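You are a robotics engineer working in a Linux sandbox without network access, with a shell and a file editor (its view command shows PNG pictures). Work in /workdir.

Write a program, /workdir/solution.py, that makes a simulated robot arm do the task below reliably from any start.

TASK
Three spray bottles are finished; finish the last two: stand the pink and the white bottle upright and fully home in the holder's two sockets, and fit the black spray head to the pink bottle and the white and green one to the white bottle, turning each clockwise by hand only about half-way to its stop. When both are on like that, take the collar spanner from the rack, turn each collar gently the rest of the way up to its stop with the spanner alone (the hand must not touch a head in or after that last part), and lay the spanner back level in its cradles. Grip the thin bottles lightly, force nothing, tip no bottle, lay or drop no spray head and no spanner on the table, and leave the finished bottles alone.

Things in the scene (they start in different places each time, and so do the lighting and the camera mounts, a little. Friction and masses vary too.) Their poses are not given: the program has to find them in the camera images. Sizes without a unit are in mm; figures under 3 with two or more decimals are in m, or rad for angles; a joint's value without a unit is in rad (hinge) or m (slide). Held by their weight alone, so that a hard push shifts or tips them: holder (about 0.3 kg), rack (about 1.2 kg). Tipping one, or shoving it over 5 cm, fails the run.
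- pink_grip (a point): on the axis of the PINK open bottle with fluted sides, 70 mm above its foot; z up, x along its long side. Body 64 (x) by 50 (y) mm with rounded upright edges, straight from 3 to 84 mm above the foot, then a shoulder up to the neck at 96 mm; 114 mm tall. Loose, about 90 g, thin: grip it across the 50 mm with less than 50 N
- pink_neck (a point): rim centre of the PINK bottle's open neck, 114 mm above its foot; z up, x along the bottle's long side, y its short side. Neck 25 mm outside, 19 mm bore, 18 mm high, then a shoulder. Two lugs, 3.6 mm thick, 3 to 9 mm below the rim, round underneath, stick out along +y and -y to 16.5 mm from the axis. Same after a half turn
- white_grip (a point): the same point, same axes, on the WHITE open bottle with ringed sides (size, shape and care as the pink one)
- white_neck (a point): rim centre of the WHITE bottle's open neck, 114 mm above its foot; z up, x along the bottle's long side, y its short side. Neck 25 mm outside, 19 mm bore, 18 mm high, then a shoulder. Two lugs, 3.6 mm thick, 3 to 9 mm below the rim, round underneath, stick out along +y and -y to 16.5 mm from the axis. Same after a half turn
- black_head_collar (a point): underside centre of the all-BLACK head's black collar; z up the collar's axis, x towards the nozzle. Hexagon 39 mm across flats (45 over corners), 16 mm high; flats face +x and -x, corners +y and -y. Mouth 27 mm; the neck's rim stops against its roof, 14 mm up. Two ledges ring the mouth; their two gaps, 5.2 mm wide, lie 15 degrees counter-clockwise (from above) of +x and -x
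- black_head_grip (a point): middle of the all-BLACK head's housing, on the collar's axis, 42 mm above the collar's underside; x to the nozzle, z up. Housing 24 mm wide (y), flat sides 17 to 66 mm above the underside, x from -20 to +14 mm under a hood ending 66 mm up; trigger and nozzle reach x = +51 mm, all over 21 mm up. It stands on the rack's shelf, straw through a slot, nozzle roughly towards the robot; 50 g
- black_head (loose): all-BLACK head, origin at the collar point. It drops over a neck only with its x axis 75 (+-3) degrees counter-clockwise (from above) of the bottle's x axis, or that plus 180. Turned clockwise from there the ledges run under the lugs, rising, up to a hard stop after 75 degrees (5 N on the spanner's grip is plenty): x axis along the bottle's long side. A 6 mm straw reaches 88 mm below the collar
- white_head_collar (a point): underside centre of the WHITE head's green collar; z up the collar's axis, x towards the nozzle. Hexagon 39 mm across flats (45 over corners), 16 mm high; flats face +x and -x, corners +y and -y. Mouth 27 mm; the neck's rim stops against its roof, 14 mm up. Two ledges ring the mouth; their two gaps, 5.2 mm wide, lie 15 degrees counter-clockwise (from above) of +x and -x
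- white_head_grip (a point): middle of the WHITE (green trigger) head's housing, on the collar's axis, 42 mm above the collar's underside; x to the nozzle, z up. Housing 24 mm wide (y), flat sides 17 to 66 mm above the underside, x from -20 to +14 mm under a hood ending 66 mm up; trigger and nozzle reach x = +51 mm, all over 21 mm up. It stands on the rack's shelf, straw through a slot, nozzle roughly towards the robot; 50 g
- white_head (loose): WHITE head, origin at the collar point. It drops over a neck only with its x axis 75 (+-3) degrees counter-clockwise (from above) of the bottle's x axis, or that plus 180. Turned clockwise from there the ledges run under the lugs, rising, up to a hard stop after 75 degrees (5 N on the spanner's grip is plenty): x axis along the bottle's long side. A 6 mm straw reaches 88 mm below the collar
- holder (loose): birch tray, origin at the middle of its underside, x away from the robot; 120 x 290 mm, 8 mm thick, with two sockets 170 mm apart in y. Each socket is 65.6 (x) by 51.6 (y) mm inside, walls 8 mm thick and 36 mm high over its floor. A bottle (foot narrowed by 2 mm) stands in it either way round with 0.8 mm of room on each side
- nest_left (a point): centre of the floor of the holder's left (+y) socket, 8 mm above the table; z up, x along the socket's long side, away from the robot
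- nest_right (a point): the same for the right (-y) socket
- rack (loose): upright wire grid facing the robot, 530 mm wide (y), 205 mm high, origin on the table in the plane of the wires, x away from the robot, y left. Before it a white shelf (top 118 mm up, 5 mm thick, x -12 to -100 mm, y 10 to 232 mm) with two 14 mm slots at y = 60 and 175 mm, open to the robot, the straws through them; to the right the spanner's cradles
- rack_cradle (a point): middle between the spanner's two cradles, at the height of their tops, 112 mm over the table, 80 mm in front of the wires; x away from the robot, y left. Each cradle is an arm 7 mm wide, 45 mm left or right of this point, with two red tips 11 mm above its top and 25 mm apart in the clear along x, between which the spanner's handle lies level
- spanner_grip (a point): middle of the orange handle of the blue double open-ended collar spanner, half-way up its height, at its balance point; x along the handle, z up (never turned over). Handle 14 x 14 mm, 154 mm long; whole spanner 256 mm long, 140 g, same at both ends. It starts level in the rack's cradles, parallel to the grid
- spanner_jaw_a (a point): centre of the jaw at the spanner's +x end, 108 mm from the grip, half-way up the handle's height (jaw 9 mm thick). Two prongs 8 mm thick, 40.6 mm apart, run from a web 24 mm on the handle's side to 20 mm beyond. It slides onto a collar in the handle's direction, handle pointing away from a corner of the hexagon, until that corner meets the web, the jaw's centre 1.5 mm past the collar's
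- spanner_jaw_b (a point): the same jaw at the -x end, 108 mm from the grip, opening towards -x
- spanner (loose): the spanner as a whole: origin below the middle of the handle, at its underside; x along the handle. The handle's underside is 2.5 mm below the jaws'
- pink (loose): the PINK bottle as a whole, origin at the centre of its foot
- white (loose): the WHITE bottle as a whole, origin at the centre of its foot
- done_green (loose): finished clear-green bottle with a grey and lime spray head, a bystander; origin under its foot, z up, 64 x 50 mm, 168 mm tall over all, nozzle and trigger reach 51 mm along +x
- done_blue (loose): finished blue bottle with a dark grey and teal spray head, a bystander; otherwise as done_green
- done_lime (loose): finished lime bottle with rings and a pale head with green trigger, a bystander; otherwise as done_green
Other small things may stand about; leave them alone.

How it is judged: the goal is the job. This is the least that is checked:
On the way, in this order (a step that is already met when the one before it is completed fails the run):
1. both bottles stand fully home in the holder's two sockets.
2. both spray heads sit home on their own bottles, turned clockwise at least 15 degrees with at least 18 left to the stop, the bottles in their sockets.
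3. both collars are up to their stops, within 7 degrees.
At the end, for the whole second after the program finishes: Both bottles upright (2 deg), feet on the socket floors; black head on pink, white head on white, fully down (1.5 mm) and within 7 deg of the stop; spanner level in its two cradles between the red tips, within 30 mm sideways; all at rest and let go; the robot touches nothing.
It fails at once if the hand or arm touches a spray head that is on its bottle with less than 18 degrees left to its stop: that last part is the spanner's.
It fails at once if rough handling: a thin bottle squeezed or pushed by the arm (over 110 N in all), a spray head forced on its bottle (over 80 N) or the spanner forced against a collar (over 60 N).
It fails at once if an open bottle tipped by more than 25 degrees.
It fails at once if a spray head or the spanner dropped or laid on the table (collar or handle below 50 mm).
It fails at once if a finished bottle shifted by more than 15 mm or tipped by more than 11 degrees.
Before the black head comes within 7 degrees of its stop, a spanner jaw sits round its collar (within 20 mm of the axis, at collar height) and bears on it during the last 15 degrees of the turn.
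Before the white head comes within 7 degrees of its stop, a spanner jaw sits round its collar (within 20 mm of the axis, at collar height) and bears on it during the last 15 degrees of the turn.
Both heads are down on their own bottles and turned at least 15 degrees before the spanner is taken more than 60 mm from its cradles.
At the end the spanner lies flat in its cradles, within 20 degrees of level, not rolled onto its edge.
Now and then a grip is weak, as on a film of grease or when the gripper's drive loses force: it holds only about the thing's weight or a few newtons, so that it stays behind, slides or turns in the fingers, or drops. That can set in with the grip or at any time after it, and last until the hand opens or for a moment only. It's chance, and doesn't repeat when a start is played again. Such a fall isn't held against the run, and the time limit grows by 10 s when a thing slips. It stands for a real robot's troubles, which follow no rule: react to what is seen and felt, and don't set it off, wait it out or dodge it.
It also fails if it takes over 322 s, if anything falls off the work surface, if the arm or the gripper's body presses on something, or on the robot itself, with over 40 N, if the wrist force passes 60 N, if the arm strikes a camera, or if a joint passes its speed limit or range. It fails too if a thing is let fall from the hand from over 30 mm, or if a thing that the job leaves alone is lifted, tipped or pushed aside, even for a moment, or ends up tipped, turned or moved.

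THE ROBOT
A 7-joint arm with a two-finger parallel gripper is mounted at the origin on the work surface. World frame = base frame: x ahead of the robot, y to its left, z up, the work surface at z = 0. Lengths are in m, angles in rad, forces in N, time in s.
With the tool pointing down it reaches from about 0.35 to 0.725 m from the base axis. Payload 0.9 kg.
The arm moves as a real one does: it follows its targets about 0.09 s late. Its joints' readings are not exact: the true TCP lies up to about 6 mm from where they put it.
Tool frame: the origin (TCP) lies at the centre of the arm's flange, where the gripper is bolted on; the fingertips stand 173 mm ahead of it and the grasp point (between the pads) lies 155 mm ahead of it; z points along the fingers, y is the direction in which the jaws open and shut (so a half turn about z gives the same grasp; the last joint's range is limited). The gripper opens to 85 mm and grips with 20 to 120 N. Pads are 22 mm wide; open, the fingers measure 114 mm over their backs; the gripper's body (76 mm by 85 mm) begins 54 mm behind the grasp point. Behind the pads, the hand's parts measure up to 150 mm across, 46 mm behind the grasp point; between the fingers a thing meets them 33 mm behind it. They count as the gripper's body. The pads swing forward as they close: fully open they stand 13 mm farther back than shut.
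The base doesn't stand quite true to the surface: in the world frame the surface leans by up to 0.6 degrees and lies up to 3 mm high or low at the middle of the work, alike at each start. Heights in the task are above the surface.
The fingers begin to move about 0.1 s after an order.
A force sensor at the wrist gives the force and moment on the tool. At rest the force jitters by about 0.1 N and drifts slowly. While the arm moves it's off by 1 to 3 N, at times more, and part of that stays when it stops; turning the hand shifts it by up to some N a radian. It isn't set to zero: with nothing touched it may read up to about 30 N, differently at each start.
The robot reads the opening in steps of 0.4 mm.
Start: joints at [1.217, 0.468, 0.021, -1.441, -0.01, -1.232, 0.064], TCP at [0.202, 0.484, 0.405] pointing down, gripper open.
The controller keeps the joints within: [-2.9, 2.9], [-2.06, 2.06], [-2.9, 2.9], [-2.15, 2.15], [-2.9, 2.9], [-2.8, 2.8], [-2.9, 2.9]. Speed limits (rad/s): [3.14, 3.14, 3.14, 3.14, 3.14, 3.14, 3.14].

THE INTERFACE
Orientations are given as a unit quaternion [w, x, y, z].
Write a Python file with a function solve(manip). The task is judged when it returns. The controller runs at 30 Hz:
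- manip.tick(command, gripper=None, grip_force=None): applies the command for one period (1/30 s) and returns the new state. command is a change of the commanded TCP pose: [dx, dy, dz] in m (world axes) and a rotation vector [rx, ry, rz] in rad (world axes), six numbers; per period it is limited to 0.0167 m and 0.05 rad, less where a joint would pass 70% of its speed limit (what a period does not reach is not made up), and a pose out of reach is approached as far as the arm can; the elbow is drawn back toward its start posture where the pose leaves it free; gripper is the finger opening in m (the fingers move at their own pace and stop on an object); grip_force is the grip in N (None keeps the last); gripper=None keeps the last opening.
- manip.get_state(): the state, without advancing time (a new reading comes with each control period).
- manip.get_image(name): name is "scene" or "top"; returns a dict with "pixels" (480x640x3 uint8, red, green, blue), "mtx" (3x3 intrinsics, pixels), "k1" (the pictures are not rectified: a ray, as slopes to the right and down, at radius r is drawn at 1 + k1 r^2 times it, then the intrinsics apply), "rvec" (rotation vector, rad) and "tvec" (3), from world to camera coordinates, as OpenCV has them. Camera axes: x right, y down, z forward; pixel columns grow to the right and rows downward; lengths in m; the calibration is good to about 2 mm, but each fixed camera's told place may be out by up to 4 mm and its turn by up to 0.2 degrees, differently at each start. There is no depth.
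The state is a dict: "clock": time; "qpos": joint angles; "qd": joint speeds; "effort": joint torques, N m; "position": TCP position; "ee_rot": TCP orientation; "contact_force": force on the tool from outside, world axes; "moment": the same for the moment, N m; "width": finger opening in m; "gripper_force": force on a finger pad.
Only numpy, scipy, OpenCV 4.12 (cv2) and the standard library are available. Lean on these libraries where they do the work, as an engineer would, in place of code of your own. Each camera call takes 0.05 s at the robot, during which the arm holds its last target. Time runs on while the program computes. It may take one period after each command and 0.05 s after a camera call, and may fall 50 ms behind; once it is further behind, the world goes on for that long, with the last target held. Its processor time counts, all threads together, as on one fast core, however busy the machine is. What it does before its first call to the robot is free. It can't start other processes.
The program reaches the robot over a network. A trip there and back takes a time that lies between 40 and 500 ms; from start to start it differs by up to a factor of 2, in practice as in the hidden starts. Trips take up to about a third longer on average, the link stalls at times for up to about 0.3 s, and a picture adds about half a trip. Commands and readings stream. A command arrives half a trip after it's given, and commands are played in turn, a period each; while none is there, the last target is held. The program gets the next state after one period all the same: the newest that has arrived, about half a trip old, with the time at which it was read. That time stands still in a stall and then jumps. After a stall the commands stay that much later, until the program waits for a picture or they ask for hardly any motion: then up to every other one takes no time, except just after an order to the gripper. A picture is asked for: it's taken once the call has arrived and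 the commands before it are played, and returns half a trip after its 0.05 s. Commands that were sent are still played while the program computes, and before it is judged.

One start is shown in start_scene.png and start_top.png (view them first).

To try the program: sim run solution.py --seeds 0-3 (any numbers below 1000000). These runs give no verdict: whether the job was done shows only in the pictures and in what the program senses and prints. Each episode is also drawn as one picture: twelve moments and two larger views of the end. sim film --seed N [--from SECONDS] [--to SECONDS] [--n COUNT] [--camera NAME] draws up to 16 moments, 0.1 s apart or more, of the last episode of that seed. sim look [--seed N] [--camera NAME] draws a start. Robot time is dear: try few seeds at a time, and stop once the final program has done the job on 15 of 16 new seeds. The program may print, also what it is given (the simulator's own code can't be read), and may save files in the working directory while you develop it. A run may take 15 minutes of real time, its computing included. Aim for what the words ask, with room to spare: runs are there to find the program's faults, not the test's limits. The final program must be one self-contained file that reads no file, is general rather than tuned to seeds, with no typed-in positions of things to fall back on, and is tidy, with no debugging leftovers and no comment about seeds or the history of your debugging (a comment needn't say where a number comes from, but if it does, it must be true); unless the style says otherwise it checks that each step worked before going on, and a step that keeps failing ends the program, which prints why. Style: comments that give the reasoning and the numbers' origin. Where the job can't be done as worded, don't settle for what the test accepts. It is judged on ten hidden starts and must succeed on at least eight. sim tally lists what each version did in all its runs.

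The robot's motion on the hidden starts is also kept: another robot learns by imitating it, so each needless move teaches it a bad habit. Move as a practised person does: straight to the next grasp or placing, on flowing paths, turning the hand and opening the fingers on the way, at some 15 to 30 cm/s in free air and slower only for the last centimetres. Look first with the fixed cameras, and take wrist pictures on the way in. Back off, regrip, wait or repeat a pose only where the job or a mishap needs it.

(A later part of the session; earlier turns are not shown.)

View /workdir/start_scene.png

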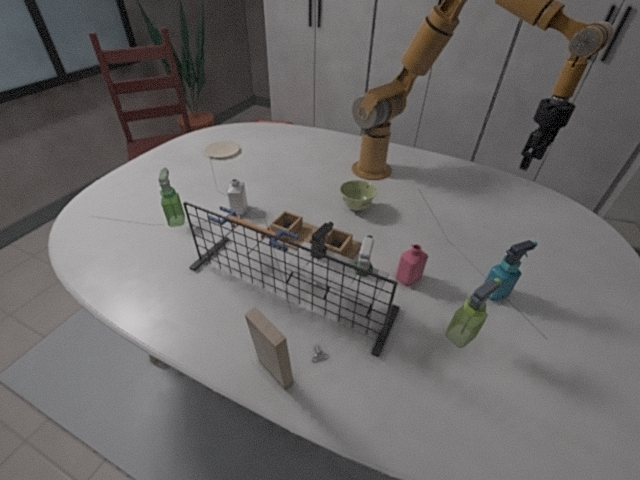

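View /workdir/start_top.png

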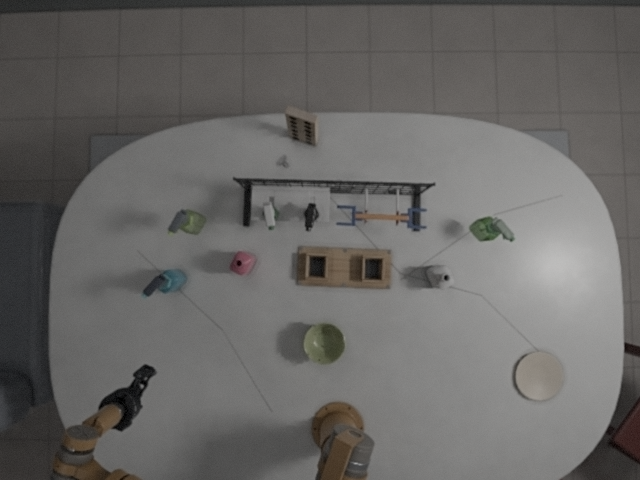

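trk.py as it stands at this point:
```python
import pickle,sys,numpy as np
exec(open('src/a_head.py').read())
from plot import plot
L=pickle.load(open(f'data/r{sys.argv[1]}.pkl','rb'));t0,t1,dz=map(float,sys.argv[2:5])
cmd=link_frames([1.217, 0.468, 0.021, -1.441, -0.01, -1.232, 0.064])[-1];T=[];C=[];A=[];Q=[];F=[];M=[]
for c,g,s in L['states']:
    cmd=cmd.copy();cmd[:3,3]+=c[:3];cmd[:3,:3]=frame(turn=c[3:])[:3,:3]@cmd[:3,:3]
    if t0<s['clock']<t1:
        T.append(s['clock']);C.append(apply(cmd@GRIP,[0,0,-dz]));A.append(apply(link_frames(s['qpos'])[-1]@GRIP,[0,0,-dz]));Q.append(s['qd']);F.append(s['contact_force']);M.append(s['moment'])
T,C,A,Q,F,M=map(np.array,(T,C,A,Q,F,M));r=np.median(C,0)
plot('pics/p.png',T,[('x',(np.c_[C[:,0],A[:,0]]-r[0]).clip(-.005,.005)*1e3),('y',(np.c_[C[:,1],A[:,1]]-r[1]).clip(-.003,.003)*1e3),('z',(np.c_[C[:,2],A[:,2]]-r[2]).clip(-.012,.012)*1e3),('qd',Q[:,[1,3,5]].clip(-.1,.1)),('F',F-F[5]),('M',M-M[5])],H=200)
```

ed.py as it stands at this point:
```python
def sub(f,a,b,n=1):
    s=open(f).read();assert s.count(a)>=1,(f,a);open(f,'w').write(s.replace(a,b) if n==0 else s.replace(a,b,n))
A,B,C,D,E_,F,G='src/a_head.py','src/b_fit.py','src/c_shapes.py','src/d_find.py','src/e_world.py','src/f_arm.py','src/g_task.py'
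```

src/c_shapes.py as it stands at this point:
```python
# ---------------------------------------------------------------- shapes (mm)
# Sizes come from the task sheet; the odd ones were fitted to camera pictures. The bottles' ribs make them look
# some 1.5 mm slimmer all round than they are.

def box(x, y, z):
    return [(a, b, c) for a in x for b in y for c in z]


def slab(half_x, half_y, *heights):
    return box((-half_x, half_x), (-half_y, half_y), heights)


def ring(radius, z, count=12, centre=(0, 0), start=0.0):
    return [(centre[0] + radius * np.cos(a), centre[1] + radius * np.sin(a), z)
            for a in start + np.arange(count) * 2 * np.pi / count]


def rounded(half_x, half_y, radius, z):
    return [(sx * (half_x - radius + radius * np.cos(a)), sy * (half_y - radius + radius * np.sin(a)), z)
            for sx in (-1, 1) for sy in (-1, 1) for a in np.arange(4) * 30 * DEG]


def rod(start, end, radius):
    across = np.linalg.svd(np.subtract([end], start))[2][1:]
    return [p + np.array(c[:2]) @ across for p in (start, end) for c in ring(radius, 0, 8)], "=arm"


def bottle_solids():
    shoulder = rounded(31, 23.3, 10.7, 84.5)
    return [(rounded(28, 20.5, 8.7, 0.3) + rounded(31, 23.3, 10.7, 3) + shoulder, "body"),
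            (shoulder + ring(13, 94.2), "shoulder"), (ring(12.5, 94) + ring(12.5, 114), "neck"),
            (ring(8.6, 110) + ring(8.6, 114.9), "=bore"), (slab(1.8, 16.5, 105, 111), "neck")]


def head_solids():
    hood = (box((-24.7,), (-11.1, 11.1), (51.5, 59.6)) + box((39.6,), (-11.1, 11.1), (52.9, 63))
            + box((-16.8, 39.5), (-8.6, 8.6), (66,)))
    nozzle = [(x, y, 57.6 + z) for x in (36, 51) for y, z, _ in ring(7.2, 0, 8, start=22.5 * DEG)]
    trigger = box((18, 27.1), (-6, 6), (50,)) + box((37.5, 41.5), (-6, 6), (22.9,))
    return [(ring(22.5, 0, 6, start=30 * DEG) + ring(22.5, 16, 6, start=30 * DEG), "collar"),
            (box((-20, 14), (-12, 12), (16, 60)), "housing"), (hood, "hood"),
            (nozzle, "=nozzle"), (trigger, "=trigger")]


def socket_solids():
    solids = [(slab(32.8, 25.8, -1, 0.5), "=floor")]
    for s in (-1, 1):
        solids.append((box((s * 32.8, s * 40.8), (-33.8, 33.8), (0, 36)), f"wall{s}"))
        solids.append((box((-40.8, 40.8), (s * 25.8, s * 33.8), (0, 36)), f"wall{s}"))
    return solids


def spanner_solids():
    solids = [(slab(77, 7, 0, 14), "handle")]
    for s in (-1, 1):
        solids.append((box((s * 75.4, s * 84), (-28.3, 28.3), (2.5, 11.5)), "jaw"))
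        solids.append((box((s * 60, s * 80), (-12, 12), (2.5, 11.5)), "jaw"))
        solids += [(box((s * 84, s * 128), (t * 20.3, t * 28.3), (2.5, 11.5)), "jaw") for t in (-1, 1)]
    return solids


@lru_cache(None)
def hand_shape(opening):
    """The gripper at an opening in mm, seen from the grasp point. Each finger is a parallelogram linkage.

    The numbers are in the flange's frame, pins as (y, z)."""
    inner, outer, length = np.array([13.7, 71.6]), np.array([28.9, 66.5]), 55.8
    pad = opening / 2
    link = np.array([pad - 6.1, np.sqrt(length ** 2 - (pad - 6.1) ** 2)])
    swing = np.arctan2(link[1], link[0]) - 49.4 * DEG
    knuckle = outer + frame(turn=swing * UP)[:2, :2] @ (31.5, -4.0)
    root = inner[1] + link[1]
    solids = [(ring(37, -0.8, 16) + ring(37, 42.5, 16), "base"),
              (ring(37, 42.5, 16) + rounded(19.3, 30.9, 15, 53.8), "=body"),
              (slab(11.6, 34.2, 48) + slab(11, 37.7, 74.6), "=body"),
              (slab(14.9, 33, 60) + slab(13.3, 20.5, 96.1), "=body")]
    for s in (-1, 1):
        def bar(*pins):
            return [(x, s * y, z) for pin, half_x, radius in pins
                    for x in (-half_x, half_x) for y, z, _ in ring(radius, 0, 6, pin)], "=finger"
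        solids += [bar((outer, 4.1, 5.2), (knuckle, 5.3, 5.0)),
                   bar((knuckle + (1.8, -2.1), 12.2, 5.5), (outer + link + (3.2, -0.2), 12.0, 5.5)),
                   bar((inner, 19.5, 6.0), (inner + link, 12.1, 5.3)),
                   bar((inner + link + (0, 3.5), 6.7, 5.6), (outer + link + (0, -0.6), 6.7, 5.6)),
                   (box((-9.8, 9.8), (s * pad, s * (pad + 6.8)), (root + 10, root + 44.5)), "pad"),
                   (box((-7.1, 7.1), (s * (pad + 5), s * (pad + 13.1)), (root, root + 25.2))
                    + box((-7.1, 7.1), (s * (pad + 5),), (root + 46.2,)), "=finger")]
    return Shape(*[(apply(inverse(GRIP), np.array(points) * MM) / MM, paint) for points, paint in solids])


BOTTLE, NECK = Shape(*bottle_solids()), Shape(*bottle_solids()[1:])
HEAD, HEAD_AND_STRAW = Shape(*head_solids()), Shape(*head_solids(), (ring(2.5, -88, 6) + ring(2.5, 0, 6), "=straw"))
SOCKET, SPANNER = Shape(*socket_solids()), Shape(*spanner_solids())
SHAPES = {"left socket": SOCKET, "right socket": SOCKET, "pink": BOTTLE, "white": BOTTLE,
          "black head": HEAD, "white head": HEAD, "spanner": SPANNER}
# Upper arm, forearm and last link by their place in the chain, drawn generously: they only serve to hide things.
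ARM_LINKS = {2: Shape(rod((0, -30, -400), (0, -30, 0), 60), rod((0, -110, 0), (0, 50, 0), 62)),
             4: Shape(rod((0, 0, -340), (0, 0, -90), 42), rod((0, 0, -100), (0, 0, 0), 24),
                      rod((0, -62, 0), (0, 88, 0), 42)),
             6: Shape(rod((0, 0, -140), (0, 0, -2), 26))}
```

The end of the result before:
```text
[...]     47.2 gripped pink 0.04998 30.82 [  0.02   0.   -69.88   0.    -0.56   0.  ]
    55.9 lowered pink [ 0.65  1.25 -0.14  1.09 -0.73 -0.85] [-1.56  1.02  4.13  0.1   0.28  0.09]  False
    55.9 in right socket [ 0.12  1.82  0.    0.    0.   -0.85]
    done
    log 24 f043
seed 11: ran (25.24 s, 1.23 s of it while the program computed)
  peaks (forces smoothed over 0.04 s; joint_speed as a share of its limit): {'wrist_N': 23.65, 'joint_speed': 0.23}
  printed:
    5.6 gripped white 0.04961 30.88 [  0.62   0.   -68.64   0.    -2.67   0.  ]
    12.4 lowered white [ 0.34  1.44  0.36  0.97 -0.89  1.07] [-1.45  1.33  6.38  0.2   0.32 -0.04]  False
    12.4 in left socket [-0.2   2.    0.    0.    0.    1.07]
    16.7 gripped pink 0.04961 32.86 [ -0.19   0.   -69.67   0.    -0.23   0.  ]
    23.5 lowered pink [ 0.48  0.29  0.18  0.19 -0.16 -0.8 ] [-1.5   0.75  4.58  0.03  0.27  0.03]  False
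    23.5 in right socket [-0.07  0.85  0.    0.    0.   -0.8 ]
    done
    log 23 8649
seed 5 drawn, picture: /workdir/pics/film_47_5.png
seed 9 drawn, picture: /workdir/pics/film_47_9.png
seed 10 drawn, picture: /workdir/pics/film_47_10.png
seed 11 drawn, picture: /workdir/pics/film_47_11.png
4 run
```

```bash
cd /workdir && python3 trk.py 24 21 28 .066; cp pics/p.png pics/p1.png; python3 trk.py 23 8.5 13.6 .066; python3 show.py t 24 15 22;python3 show.py t 24 40 50; python3 show.py t 25 15 30
```

View /workdir/pics/p1.png

View /workdir/pics/p.png

```text
18.2 top   hand       1 q0.72 d0.9 [0.27 0.04] [0.04 0.04]
18.2 top   right socket 1 q0.56 d1.4 [0.05 0.46] [0.02 0.06]
18.2 top   white      1 q0.42 d0.7 [ 0.19 -0.04] [0.05 0.05]
20.6 scene hand       1 q0.72 d3.1 [0.48 0.35] [0.01 0.02]
20.6 scene right socket 1 q0.48 d0.9 [ 0.13 -0.19] [0.06 0.05]
20.6 scene white      1 q0.42 d1.0 [ 0.3  -0.02] [0.06 0.05]
20.7 scene pink       1 q0.56 d0.9 [0.28 0.04 0.51] [0.05 0.06 0.25]
42.3 top   hand       1 q0.75 d1.3 [0.06 0.33] [0.02 0.02]
42.3 top   right socket 1 q0.67 d0.1 [-0.   -0.12] [0.03 0.05]
42.3 top   white      1 q0.46 d0.3 [0.08 0.06] [0.04 0.04]
42.4 scene hand       1 q0.65 d0.9 [-0.08  0.15] [0.01 0.01]
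42.4 scene right socket 1 q0.64 d0.3 [-0.04  0.06] [0.03 0.03]
42.4 scene white      1 q0.43 d1.4 [0.35 0.14] [0.06 0.04]
42.6 top   pink       1 q0.56 d1.0 [-0.84 -0.25 31.99] [0.04 0.03 0.33]
42.6 top   pink       1 q0.57 d0.1 [-0.09 -0.04 -0.14] [0.04 0.03 0.31]
42.7 scene pink       1 q0.62 d0.6 [-0.11 -0.46  0.8 ] [0.04 0.04 0.34]
47.1 top   hand       1 q0.70 d0.4 [ 0.09 -0.04] [0.04 0.05]
47.1 top   right socket 1 q0.62 d0.6 [-0.11  0.02] [0.02 0.04]
47.2 top   white      1 q0.41 d1.1 [0.29 0.11] [0.06 0.05]
49.7 scene hand       1 q0.71 d2.4 [0.28 0.31] [0.01 0.02]
49.7 scene right socket 1 q0.46 d1.4 [ 0.25 -0.29] [0.06 0.06]
49.7 scene white      1 q0.43 d1.3 [0.34 0.08] [0.06 0.05]
49.8 scene pink       1 q0.57 d0.8 [0.19 0.18 0.37] [0.05 0.05 0.23]
16.8 top   hand       1 q0.68 d1.9 [-0.43 -0.77] [0.08 0.08]
16.8 top   right socket 1 q0.68 d1.3 [ 0.01 -0.39] [0.02 0.04]
16.8 top   white      1 q0.53 d0.6 [-0.02 -0.19] [0.04 0.04]
22.0 top   hand       1 q0.74 d2.2 [-0.53  0.3 ] [0.03 0.02]
22.0 top   right socket 1 q0.70 d1.2 [1.28 1.84] [0.02 0.04]
22.1 top   white      1 q0.49 d0.6 [-0.09  0.77] [0.05 0.04]
22.1 scene hand       1 q0.70 d0.2 [ 0.02 -0.02] [0.01 0.01]
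22.2 scene right socket 1 q0.70 d1.3 [-0.16  0.25] [0.02 0.02]
22.2 scene white      1 q0.59 d0.4 [0.1  0.02] [0.04 0.03]
22.4 top   pink       1 q0.43 d1.2 [ 0.52  1.4  34.88] [0.05 0.04 0.36]
22.4 top   pink       1 q0.43 d0.3 [0.02 0.28 1.1 ] [0.05 0.04 0.36]
22.4 scene pink       1 q0.68 d0.3 [-0.02  0.1   1.19] [0.03 0.04 0.29]
26.7 top   hand       1 q0.82 d2.3 [-0.4  -0.71] [0.06 0.05]
26.8 top   right socket 1 q0.74 d1.4 [0.02 0.29] [0.02 0.03]
26.8 top   white      1 q0.53 d0.6 [ 0.08 -0.12] [0.05 0.04]
28.9 scene hand       1 q0.77 d2.7 [0.44 0.21] [0.01 0.01]
28.9 scene right socket 1 q0.49 d1.2 [-0.24  0.11] [0.04 0.06]
28.9 scene white      1 q0.53 d0.8 [0.13 0.12] [0.04 0.04]
29.0 scene pink       1 q0.60 d1.4 [ 0.12 -0.37 -1.02] [0.03 0.07 0.21]
```

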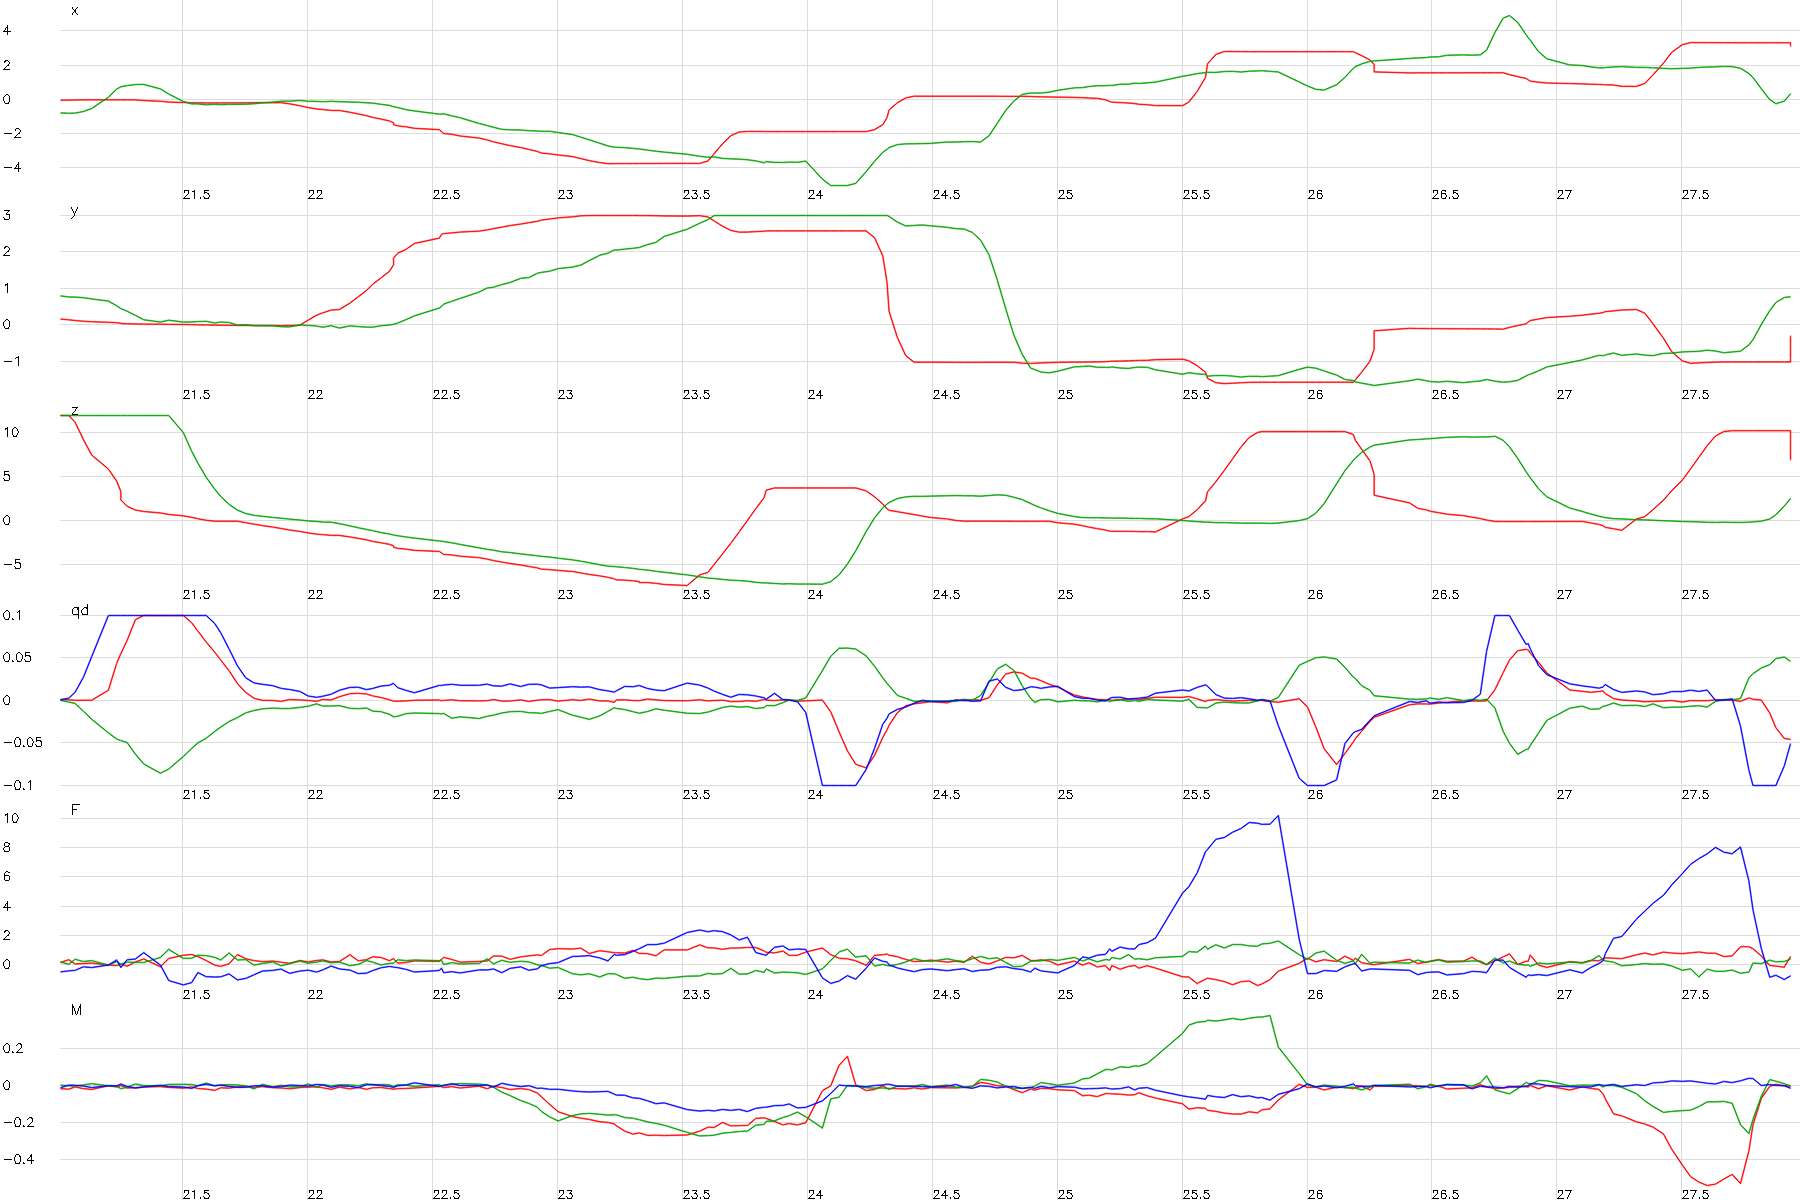

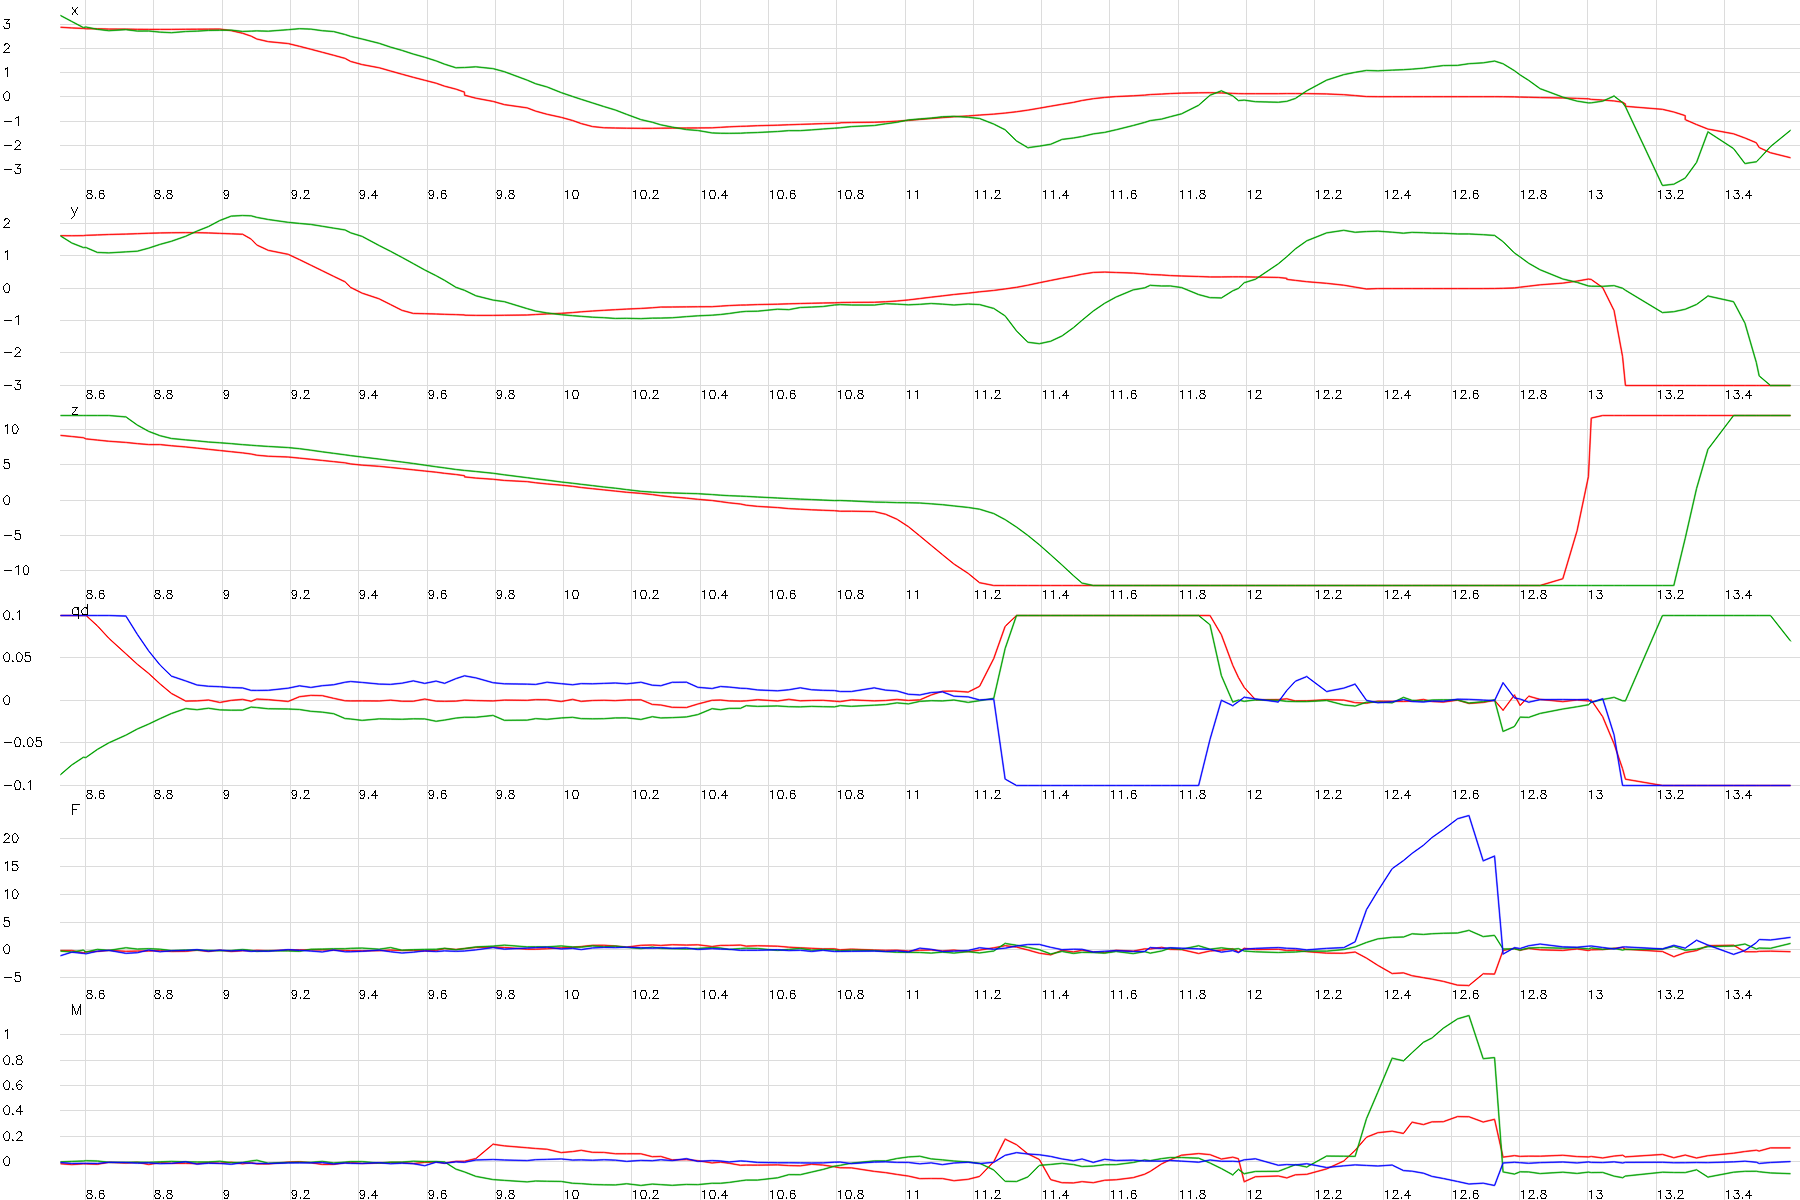

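```bash
cd /workdir && python3 - <<'E'
import pickle,numpy as np
exec(open('src/a_head.py').read())
np.set_printoptions(precision=2,suppress=True,linewidth=200)
for n in (24,25,21,23,22):
    L=pickle.load(open(f'data/r{n}.pkl','rb'));print('--',n);last=-1
    for f in L['fits'][::-1]:
        if f['npic']!=last and 'right socket' in f['poses']:
            last=f['npic'];print('%.1f'%f['t'],f['cam'],*[coordinates(f['poses'][k])[[0,1,5]]/[MM,MM,DEG] for k in('left socket','right socket')])
L=pickle.load(open(f'data/r24.pkl','rb'))
Q=np.array([5.2,-4.3,1.1,0.1,-0.9,1.7,0])*1e-3;T=frame([.5,0,.0022],[-.0092,-.0024,0])@frame([-.5,0,0])
for t,s in L['notes']:
    if 'lowered pink' in s:
        st=[x[2] for x in L['states'] if x[2]['clock']<=t][-1]
        print(t,coordinates(inverse(T)@link_frames(st['qpos']+Q)[-1]@GRIP@frame([0,0,-.07]))/[MM,MM,MM,DEG,DEG,DEG])
E
```

```text
-- 24
49.8 scene [500.54  69.74  -2.87] [ 492.03 -100.05   -2.87]
47.2 top [500.62  69.73  -2.85] [ 492.16 -100.06   -2.85]
42.7 scene [500.73  69.65  -2.87] [ 492.2  -100.13   -2.87]
42.6 top [500.72  69.66  -2.87] [ 492.19 -100.13   -2.87]
42.4 scene [500.72  69.66  -2.87] [ 492.2  -100.12   -2.87]
42.3 top [500.8   69.55  -2.95] [ 492.05 -100.22   -2.95]
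34.0 scene [506.45  66.49  -3.61] [ 495.74 -103.17   -3.61]
20.7 scene [506.46  66.39  -3.62] [ 495.73 -103.27   -3.62]
18.2 top [506.43  66.67  -3.59] [ 495.8  -103.     -3.59]
8.3 scene [506.22  66.26  -3.34] [ 496.32 -103.45   -3.34]
5.7 scene [506.22  66.    -3.35] [ 496.29 -103.71   -3.35]
5.7 top [506.31  65.97  -3.37] [ 496.31 -103.73   -3.37]
1.6 top [506.45  66.07  -3.4 ] [ 496.36 -103.63   -3.4 ]
1.6 scene [506.48  66.07  -3.4 ] [ 496.39 -103.63   -3.4 ]
1.3 top [506.54  66.    -3.56] [ 495.99 -103.68   -3.56]
-- 25
85.5 scene [483.19  73.29   3.07] [492.31 -96.47   3.07]
83.3 top [483.22  73.36   3.03] [492.21 -96.4    3.03]
79.0 scene [483.2   73.39   3.15] [492.54 -96.35   3.15]
79.0 top [483.2   73.39   3.15] [492.54 -96.35   3.15]
78.7 scene [483.19  73.38   3.15] [492.52 -96.37   3.15]
78.7 top [483.42  73.29   2.89] [491.98 -96.49   2.89]
70.9 scene [488.36  72.1    3.33] [498.24 -97.62   3.33]
56.6 scene [488.33  72.1    3.32] [498.18 -97.61   3.32]
54.4 top [488.27  72.2    3.3 ] [498.06 -97.51   3.3 ]
50.1 scene [488.3   72.29   3.49] [498.64 -97.39   3.49]
50.1 top [488.3   72.29   3.49] [498.64 -97.4    3.49]
49.9 scene [488.28  72.27   3.49] [498.62 -97.41   3.49]
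49.8 top [488.29  72.29   3.24] [497.91 -97.44   3.24]
42.0 scene [494.17  71.38   3.21] [503.7  -98.35   3.21]
29.0 scene [494.08  71.43   3.2 ] [503.57 -98.31   3.2 ]
26.8 top [493.98  71.78   3.17] [503.36 -97.96   3.17]
22.4 scene [494.24  71.88   3.37] [504.24 -97.83   3.37]
22.4 top [494.24  71.88   3.37] [504.24 -97.83   3.37]
22.2 scene [494.22  71.86   3.37] [504.21 -97.84   3.37]
22.1 top [494.22  71.87   3.19] [503.68 -97.87   3.19]
16.8 top [493.98  71.79   2.92] [502.65 -97.99   2.92]
7.9 scene [493.89  71.49   2.85] [502.33 -98.31   2.85]
5.4 scene [493.88  71.4    2.8 ] [502.19 -98.39   2.8 ]
5.3 top [493.63  71.56   2.79] [501.9  -98.23   2.79]
1.5 top [493.96  71.8    2.81] [502.3  -98.     2.81]
1.5 scene [495.51  71.93   2.79] [503.78 -97.87   2.79]
1.2 top [498.8   73.09   2.63] [506.59 -96.73   2.63]
-- 21
54.5 scene [488.66  72.81   2.63] [496.47 -97.01   2.63]
52.2 top [488.66  72.86   2.59] [496.36 -96.96   2.59]
48.0 scene [488.8   72.88   2.76] [497.   -96.92   2.76]
47.9 top [488.8   72.88   2.76] [497.   -96.92   2.76]
47.7 scene [488.78  72.86   2.76] [496.97 -96.94   2.76]
47.6 top [488.88  73.01   2.51] [496.32 -96.83   2.51]
39.6 scene [493.84  71.27   2.92] [502.5  -98.5    2.92]
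19.1 scene [493.77  71.34   2.91] [502.39 -98.44   2.91]
16.8 top [493.55  71.84   2.77] [501.75 -97.96   2.77]
8.0 scene [493.86  71.55   2.81] [502.21 -98.25   2.81]
5.4 scene [493.94  71.31   2.77] [502.16 -98.49   2.77]
5.3 top [493.64  71.42   2.79] [501.92 -98.37   2.79]
1.5 top [493.96  71.8    2.81] [502.3  -98.     2.81]
1.5 scene [495.51  71.93   2.79] [503.78 -97.87   2.79]
1.2 top [498.8   73.09   2.63] [506.59 -96.73   2.63]
-- 23
19.1 scene [486.51  85.35  -4.97] [471.77 -84.01  -4.97]
16.7 top [486.5   85.25  -4.85] [472.13 -84.14  -4.85]
7.9 scene [486.24  84.44  -4.15] [473.95 -85.12  -4.15]
5.6 scene [486.24  84.25  -4.09] [474.11 -85.31  -4.09]
5.6 top [486.03  84.29  -4.07] [473.96 -85.28  -4.07]
1.4 top [486.21  84.57  -4.13] [473.97 -84.99  -4.13]
1.3 scene [485.28  84.58  -4.13] [473.05 -84.98  -4.13]
1.1 top [482.5   83.31  -3.97] [470.74 -86.28  -3.97]
-- 22
19.5 scene [498.91 103.47  -2.48] [491.57 -66.38  -2.48]
17.2 top [498.99 103.52  -1.92] [493.28 -66.39  -1.92]
7.7 scene [498.65 102.66  -1.86] [493.12 -67.25  -1.86]
5.5 scene [498.64 102.52  -1.88] [493.06 -67.38  -1.88]
5.5 top [498.69 102.59  -1.93] [492.97 -67.32  -1.93]
1.6 top [498.61 102.64  -1.86] [493.1  -67.28  -1.86]
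1.5 scene [499.69 102.97  -1.88] [494.11 -66.93  -1.88]
1.3 top [499.11 103.72  -2.14] [492.75 -66.16  -2.14]
23.5667 [ 494.32 -101.03   39.29   -3.97   -6.48   -3.68]
25.5 [ 499.01 -105.22   45.69   -4.     -6.57   -3.61]
27.3167 [ 499.52 -104.67   45.8    -3.98   -6.53   -3.72]
29.15 [ 500.65 -103.46   45.7    -3.99   -6.51   -3.67]
31.0333 [ 501.77 -102.83   45.61   -3.99   -6.49   -3.7 ]
55.9083 [492.48 -98.27   8.19   0.04  -0.04  -2.92]
```

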